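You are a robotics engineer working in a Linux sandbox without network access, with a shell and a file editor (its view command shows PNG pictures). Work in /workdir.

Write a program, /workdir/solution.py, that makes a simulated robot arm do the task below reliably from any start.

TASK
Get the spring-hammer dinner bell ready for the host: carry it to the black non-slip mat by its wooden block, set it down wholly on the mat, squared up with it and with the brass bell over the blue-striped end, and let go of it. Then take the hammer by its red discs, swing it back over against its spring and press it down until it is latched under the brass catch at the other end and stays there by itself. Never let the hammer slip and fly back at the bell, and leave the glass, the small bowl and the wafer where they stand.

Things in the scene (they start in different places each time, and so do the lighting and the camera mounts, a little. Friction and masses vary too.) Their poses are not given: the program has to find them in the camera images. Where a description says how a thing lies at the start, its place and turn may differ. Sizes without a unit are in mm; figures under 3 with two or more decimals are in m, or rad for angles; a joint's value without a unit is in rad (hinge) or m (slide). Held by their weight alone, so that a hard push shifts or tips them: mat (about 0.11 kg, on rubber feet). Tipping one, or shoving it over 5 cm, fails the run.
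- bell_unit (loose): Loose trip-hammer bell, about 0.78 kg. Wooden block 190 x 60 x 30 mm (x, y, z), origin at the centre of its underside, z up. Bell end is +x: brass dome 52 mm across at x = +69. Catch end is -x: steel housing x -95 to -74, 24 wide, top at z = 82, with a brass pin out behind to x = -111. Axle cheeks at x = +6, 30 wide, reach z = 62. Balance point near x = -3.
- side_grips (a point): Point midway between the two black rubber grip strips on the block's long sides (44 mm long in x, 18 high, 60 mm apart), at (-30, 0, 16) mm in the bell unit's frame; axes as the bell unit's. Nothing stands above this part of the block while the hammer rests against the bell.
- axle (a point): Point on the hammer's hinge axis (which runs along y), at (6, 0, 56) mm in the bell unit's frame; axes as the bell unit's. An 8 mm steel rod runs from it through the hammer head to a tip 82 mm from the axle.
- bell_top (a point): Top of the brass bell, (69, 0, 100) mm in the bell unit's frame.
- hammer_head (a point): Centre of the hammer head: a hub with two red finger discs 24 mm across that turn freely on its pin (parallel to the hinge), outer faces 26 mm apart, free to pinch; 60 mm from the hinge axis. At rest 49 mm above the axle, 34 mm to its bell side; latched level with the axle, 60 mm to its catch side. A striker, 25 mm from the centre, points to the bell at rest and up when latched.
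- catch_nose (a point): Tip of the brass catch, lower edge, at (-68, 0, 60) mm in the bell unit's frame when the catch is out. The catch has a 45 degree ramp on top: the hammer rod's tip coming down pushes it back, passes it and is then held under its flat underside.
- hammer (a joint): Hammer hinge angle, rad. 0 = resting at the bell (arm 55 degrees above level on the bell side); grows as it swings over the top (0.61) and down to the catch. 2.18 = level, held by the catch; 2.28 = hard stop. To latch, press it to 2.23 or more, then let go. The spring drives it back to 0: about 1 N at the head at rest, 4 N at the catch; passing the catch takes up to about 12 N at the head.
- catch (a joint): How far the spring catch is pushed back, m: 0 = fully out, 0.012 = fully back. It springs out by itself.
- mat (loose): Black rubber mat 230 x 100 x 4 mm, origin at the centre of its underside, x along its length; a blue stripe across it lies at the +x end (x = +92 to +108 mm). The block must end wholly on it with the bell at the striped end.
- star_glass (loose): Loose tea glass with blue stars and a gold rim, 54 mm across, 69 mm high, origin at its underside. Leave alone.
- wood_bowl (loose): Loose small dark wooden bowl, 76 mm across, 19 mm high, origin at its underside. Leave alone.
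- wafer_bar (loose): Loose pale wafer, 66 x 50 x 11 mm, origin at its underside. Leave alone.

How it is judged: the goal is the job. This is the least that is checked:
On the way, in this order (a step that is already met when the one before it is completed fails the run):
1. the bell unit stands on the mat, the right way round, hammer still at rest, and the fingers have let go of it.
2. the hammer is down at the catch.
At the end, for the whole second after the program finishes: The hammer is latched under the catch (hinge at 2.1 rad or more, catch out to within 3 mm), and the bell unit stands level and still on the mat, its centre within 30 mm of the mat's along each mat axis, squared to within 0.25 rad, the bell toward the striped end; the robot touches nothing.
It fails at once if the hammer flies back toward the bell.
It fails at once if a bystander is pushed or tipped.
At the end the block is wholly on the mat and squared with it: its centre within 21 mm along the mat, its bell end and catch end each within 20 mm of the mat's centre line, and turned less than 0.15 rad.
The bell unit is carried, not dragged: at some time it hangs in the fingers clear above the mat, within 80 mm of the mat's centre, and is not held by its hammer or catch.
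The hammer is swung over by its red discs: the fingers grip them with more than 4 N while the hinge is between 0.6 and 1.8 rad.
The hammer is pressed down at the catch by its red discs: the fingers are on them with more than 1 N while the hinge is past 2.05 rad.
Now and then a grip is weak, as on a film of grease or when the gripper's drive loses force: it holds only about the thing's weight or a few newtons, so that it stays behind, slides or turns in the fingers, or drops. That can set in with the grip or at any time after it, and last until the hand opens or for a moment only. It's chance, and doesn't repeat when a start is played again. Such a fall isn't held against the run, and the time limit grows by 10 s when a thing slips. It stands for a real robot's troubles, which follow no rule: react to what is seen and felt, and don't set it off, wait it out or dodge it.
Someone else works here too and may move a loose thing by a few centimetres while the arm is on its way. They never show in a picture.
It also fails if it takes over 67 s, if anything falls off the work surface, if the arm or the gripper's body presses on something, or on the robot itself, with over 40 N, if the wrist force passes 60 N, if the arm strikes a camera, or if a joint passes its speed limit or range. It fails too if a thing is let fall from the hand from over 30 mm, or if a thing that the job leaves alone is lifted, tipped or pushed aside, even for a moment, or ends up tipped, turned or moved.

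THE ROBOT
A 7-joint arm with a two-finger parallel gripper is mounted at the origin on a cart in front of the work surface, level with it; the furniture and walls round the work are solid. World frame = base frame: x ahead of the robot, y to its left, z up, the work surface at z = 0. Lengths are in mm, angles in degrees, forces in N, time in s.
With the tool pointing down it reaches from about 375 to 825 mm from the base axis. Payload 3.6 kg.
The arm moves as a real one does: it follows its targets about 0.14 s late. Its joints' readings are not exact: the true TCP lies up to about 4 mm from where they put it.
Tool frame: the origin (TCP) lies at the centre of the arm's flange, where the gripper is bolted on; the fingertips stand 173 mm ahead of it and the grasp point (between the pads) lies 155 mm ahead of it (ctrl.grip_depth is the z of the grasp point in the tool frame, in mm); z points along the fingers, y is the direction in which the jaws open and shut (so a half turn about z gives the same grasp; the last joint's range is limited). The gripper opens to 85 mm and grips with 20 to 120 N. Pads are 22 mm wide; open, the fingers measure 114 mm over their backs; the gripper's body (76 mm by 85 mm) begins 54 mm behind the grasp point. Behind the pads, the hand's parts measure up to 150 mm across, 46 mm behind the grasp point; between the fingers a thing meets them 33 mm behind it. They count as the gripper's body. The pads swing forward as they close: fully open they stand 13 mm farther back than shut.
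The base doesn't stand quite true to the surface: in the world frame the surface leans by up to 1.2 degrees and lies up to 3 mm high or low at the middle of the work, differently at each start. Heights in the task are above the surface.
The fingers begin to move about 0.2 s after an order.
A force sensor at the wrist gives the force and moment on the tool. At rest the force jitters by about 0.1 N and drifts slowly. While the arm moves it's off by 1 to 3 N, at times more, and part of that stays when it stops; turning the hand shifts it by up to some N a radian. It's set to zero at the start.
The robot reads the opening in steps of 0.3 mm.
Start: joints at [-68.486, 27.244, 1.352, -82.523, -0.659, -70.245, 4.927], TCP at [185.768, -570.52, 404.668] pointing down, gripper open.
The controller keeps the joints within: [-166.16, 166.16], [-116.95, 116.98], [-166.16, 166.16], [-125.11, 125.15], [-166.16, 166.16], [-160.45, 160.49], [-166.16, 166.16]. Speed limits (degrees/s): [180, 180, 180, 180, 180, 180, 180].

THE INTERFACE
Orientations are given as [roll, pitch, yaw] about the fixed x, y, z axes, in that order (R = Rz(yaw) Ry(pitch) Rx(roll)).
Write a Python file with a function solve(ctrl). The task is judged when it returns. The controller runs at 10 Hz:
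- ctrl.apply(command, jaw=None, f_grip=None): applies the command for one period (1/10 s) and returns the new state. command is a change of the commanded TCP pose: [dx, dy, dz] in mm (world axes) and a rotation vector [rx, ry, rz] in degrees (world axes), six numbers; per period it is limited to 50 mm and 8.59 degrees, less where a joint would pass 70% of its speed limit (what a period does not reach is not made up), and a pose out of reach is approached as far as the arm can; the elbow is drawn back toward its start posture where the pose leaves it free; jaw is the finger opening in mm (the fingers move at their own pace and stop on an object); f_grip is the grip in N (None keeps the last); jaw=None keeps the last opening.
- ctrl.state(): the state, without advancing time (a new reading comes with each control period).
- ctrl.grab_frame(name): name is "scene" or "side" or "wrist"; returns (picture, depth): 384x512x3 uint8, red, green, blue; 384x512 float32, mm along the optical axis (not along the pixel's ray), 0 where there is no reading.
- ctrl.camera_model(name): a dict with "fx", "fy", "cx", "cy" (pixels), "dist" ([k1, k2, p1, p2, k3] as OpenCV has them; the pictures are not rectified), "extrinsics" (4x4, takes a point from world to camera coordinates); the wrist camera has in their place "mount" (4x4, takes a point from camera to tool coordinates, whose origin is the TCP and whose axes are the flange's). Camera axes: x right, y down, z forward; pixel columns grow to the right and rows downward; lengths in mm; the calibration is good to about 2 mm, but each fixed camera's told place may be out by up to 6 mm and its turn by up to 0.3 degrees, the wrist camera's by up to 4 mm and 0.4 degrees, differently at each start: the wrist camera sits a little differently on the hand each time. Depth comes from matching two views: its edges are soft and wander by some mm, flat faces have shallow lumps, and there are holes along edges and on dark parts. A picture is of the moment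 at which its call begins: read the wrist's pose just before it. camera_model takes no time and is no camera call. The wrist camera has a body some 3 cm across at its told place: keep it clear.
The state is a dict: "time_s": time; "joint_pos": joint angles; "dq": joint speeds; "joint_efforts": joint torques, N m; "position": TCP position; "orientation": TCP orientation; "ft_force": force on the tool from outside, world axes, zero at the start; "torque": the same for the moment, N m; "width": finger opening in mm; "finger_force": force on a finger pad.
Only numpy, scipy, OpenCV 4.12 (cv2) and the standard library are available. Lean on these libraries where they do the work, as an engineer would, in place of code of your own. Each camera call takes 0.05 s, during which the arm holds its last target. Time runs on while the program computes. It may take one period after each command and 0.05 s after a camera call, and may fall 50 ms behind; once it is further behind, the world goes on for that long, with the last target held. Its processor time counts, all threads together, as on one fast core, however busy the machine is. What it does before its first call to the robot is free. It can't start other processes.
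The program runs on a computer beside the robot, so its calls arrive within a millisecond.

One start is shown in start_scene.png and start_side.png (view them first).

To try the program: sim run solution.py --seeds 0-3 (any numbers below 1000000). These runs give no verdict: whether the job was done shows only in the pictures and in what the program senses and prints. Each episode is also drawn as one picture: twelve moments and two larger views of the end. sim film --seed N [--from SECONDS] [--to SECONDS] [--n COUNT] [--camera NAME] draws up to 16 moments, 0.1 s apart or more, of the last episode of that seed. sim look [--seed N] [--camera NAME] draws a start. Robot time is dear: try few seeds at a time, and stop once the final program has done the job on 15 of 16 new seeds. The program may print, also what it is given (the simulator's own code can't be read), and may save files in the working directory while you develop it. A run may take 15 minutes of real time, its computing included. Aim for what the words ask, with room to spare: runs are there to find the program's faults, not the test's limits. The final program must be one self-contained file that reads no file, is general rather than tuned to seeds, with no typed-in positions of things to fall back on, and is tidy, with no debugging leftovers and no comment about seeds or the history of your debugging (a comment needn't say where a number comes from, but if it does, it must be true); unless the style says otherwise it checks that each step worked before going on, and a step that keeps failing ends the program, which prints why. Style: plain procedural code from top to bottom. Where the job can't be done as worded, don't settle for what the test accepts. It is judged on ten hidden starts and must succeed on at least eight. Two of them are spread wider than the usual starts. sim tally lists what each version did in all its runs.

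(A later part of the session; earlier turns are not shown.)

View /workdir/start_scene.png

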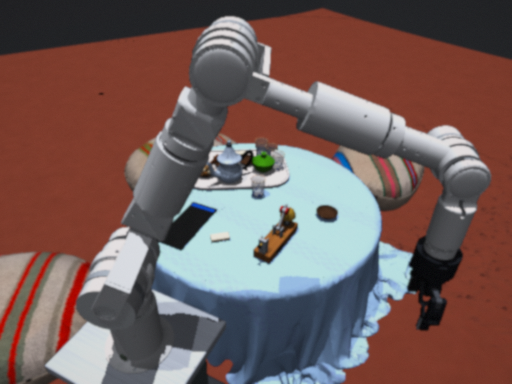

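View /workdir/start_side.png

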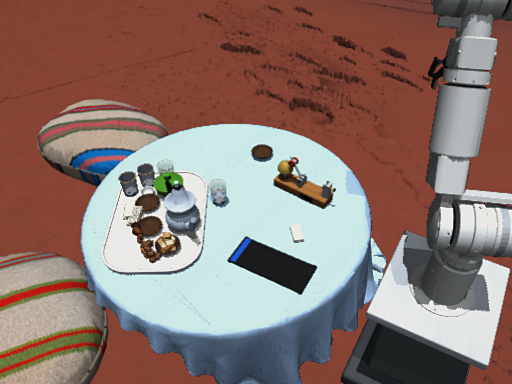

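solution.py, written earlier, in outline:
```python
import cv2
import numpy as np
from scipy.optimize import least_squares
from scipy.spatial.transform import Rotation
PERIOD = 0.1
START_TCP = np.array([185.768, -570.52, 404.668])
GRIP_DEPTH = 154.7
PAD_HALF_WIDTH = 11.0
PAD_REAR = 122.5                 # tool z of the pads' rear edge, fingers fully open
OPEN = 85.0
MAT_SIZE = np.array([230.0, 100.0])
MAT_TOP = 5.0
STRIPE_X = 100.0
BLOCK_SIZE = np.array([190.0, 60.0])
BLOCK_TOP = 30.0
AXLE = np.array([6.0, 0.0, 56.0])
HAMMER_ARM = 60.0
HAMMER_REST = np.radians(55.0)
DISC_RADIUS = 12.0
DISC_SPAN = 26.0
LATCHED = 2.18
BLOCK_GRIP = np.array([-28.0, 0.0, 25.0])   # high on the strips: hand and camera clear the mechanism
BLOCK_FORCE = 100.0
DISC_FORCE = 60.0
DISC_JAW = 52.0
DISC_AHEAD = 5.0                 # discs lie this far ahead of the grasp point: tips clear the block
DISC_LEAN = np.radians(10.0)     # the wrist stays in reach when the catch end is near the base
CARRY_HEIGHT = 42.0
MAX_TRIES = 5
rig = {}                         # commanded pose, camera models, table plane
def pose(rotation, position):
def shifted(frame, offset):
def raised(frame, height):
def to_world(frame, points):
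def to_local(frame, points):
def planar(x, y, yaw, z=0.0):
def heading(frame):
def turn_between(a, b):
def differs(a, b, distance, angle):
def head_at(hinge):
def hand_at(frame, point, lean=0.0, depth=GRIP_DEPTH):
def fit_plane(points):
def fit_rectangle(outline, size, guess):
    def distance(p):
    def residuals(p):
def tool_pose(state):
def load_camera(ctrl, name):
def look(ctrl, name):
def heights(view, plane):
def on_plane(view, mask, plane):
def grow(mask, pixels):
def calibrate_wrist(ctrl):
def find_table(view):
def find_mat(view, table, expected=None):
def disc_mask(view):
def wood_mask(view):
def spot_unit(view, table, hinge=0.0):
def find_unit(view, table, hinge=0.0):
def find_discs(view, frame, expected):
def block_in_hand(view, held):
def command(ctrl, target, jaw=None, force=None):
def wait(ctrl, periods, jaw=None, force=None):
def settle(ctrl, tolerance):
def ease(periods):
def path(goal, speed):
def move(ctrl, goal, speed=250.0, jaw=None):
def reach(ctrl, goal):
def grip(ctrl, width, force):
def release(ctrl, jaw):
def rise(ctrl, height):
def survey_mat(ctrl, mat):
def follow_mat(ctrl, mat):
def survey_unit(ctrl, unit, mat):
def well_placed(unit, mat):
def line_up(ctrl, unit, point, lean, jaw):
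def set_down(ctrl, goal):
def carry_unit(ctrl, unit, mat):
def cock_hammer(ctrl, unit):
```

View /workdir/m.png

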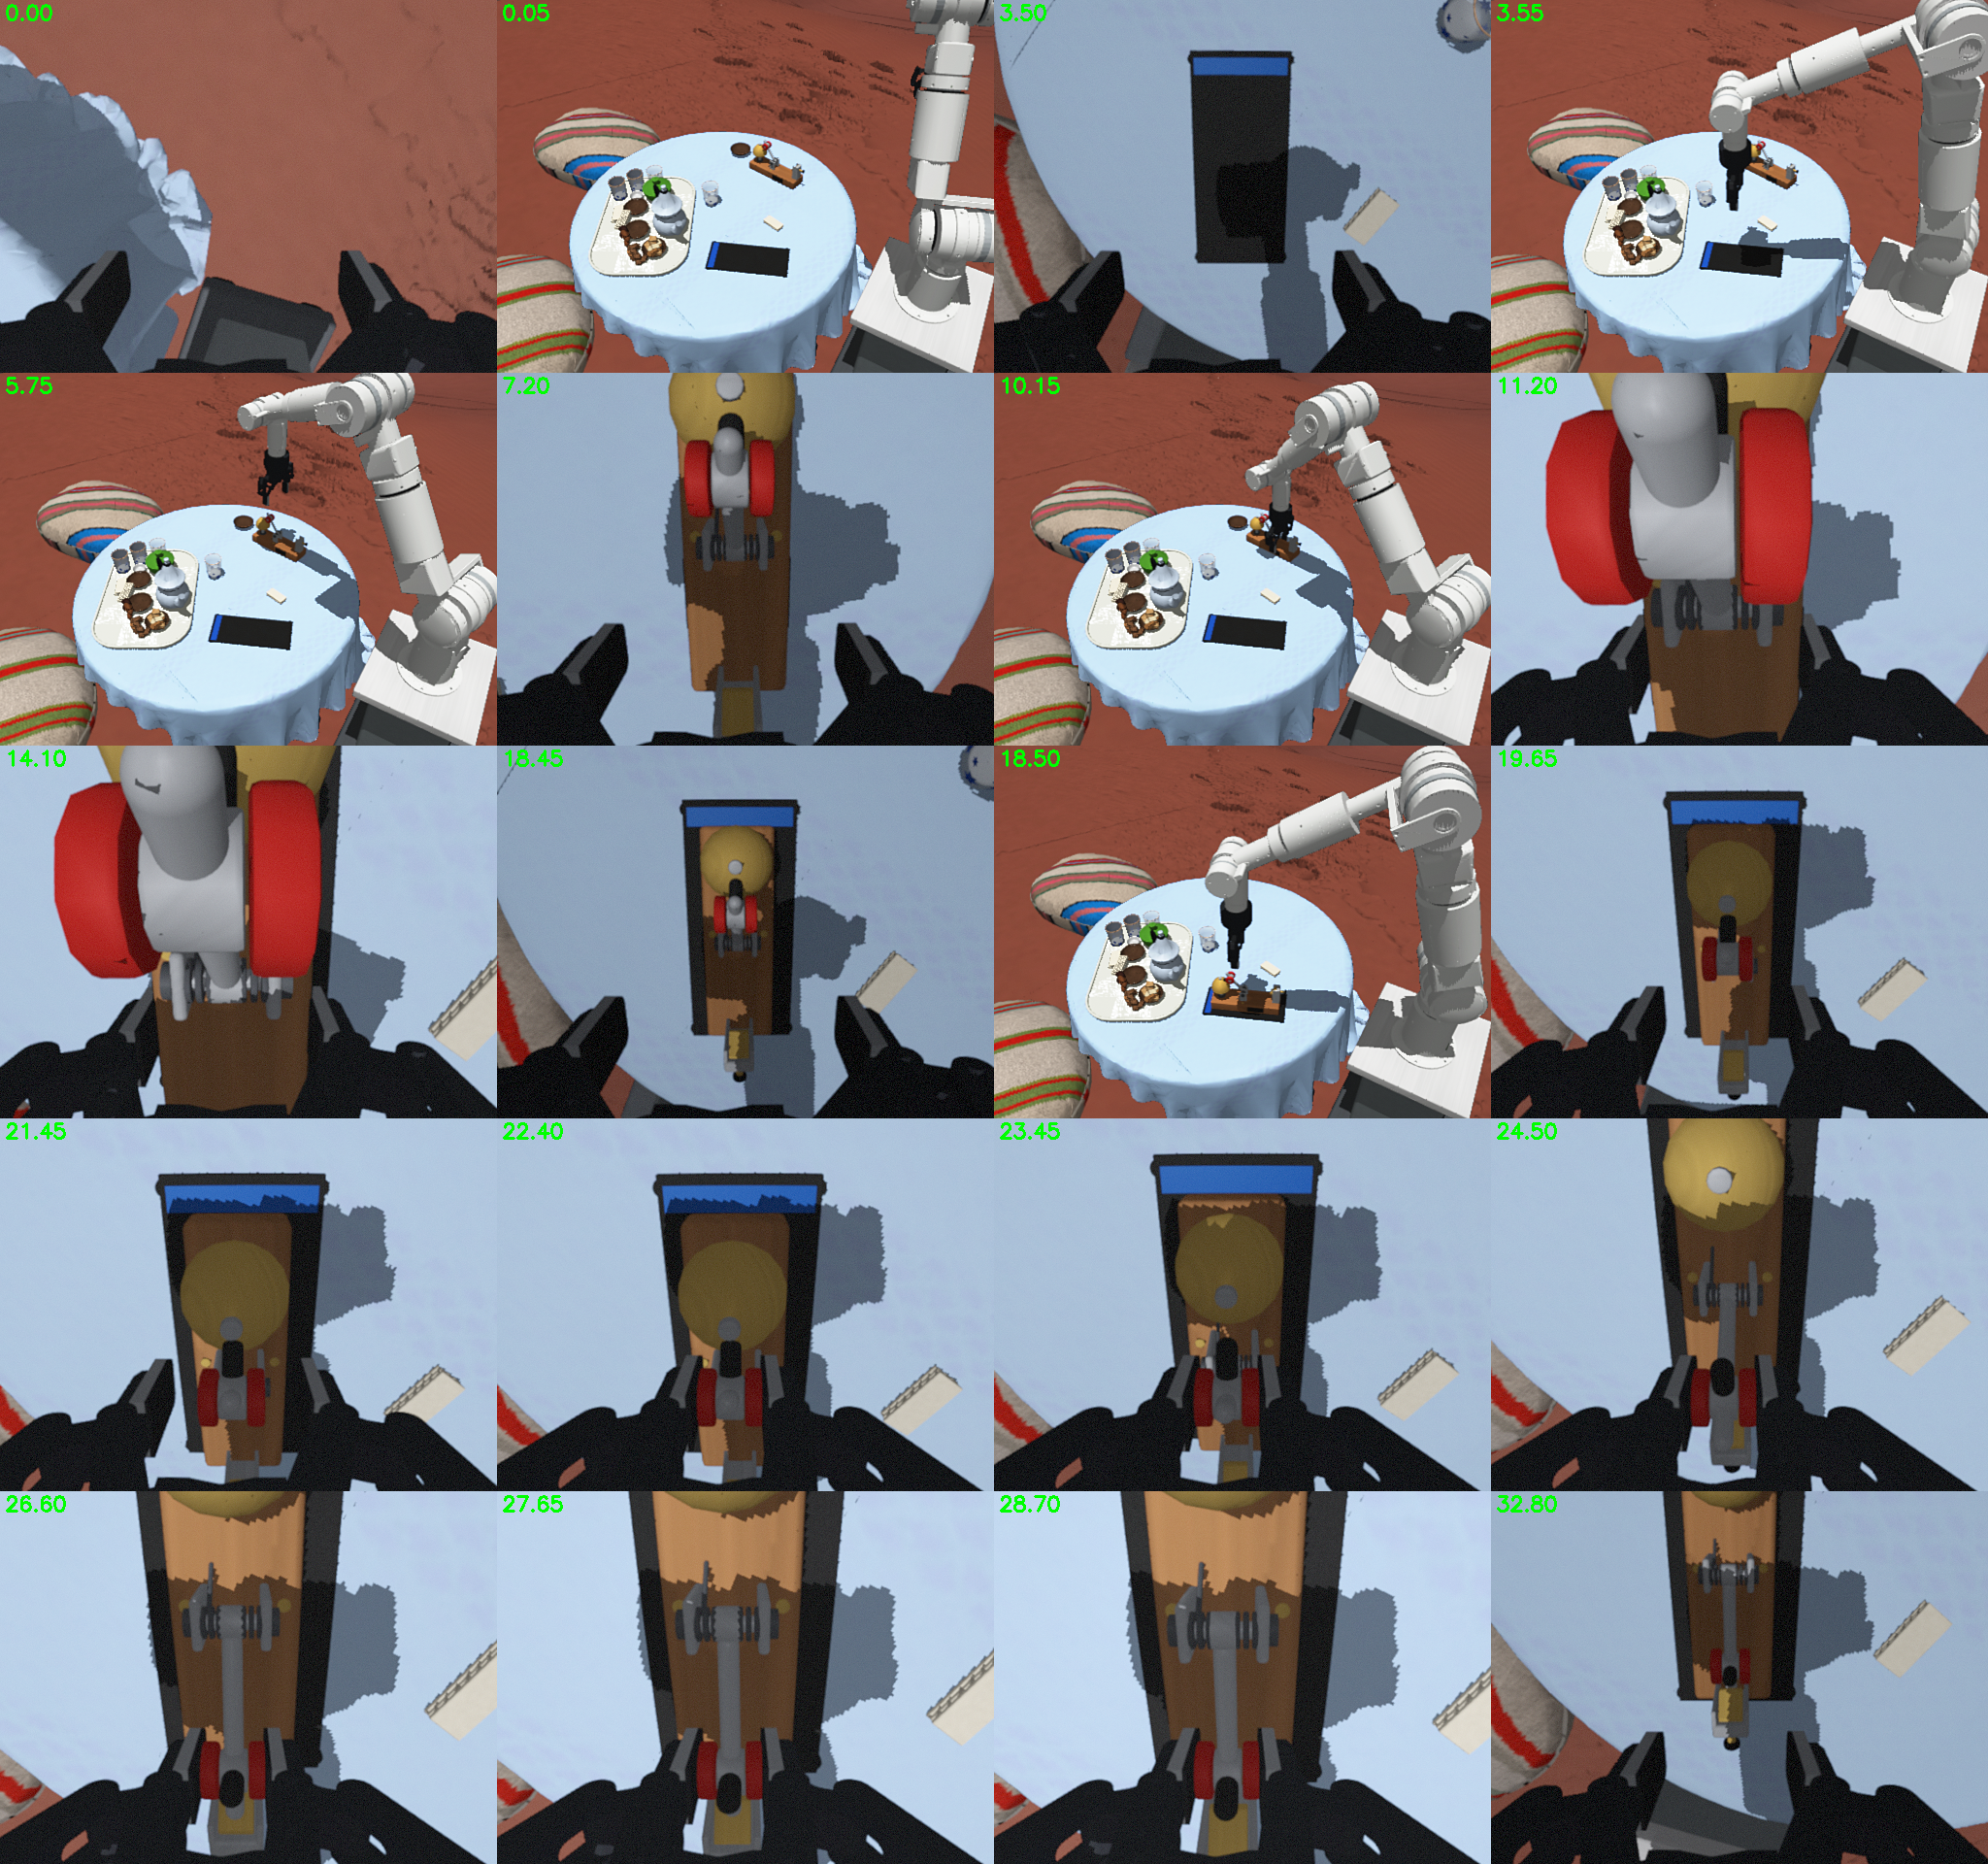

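```bash
cd /workdir; cat > kin.py <<'E'
import pickle,numpy as np
from scipy.optimize import least_squares
from scipy.spatial.transform import Rotation as R
import itertools
d=pickle.load(open('data/r_20193409.pkl','rb'))
S=[s for s,_,_ in d['log']][::4]
Q=np.radians([s['joint_pos'] for s in S]);P=np.array([s['position'] for s in S]);O=R.from_euler('xyz',[s['orientation'] for s in S],degrees=True)
def rots(sg):
    Rs=[R.identity(len(Q))]
    for i in range(7): Rs.append(Rs[-1]*R.from_euler('zy'[i%2],Q[:,i]*sg[i]))
    return Rs
best=[]
for sg in itertools.product([1,-1],repeat=7):
    e=rots(sg)[-1].inv()*O; best.append(((e*e[0].inv()).magnitude().max(),sg))
best.sort();print(best[:2]);sg=best[0][1];Rs=rots(sg)
A=np.concatenate([Rs[i].as_matrix() for i in (0,2,4,6)],2).reshape(-1,12)
x=np.linalg.lstsq(A,P.ravel(),rcond=None)[0];print(x.reshape(4,3).round(1),np.abs(A@x-P.ravel()).max())
A=np.concatenate([Rs[i].as_matrix() for i in (0,1,2,3,4,5,6,7)],2).reshape(-1,24)
x=np.linalg.lstsq(A,P.ravel(),rcond=1e-6)[0];print(x.reshape(8,3).round(1),np.abs(A@x-P.ravel()).max())
import solution as So
class C:
    def __init__(s,f): s.f=f
    def state(s): return s.f[1]
    def grab_frame(s,n): return s.f[2]
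So.rig.update(d['rig'])
v=So.look(C(d['frames'][1]),'side');p=v['points'][v['valid']];k=(p[:,0]>600)&(abs(p[:,1])<400)&(p[:,2]<400);p=p[k];print(p[np.argsort(p[:,2])[-5:]])
for f in d['frames']:
    if f[0]=='wrist' and 11<f[1]['time_s']<15:
        v=So.look(C(f),'wrist');m=So.disc_mask(v);print(m.sum(),f[2][1][m].min());fr=v['tool']@So.pose(np.diag([1,-1,-1.]),[28,0,154.7+25]);print(So.find_discs(v,fr,So.head_at(0))-So.head_at(0))
E
python3 kin.py
```

```text
[(np.float64(1.1909182306148305e-15), (1, 1, 1, -1, 1, -1, 1)), (np.float64(0.16636933996151412), (1, 1, 1, -1, -1, -1, 1))]
[[  0.   -0.  247.8]
 [  0.   70.9 488.7]
 [  0.  -60.7 396. ]
 [ -0.  -55.8 143.1]] 9.094947017729282e-13
[[  0.   -0.  123.9]
 [  0.   35.4 123.9]
 [ -0.   35.4 244.3]
 [  0.  -30.4 244.3]
 [ -0.  -30.4 198. ]
 [  0.  -27.9 198. ]
 [ -0.  -27.9  71.5]
 [  0.    0.   71.5]] 6.821210263296962e-13
[[732.548   143.50739 160.01135]
 [726.9232  145.97998 160.81952]
 [731.9085  139.74646 161.01898]
 [734.1543  141.24524 161.18884]
 [726.7085  145.46881 164.17468]]
10306 50.0001
[ -7.77383596   3.82221165 -16.00168586]
9590 50.00002
[ -8.7230806    2.64693496 -16.91705048]
```

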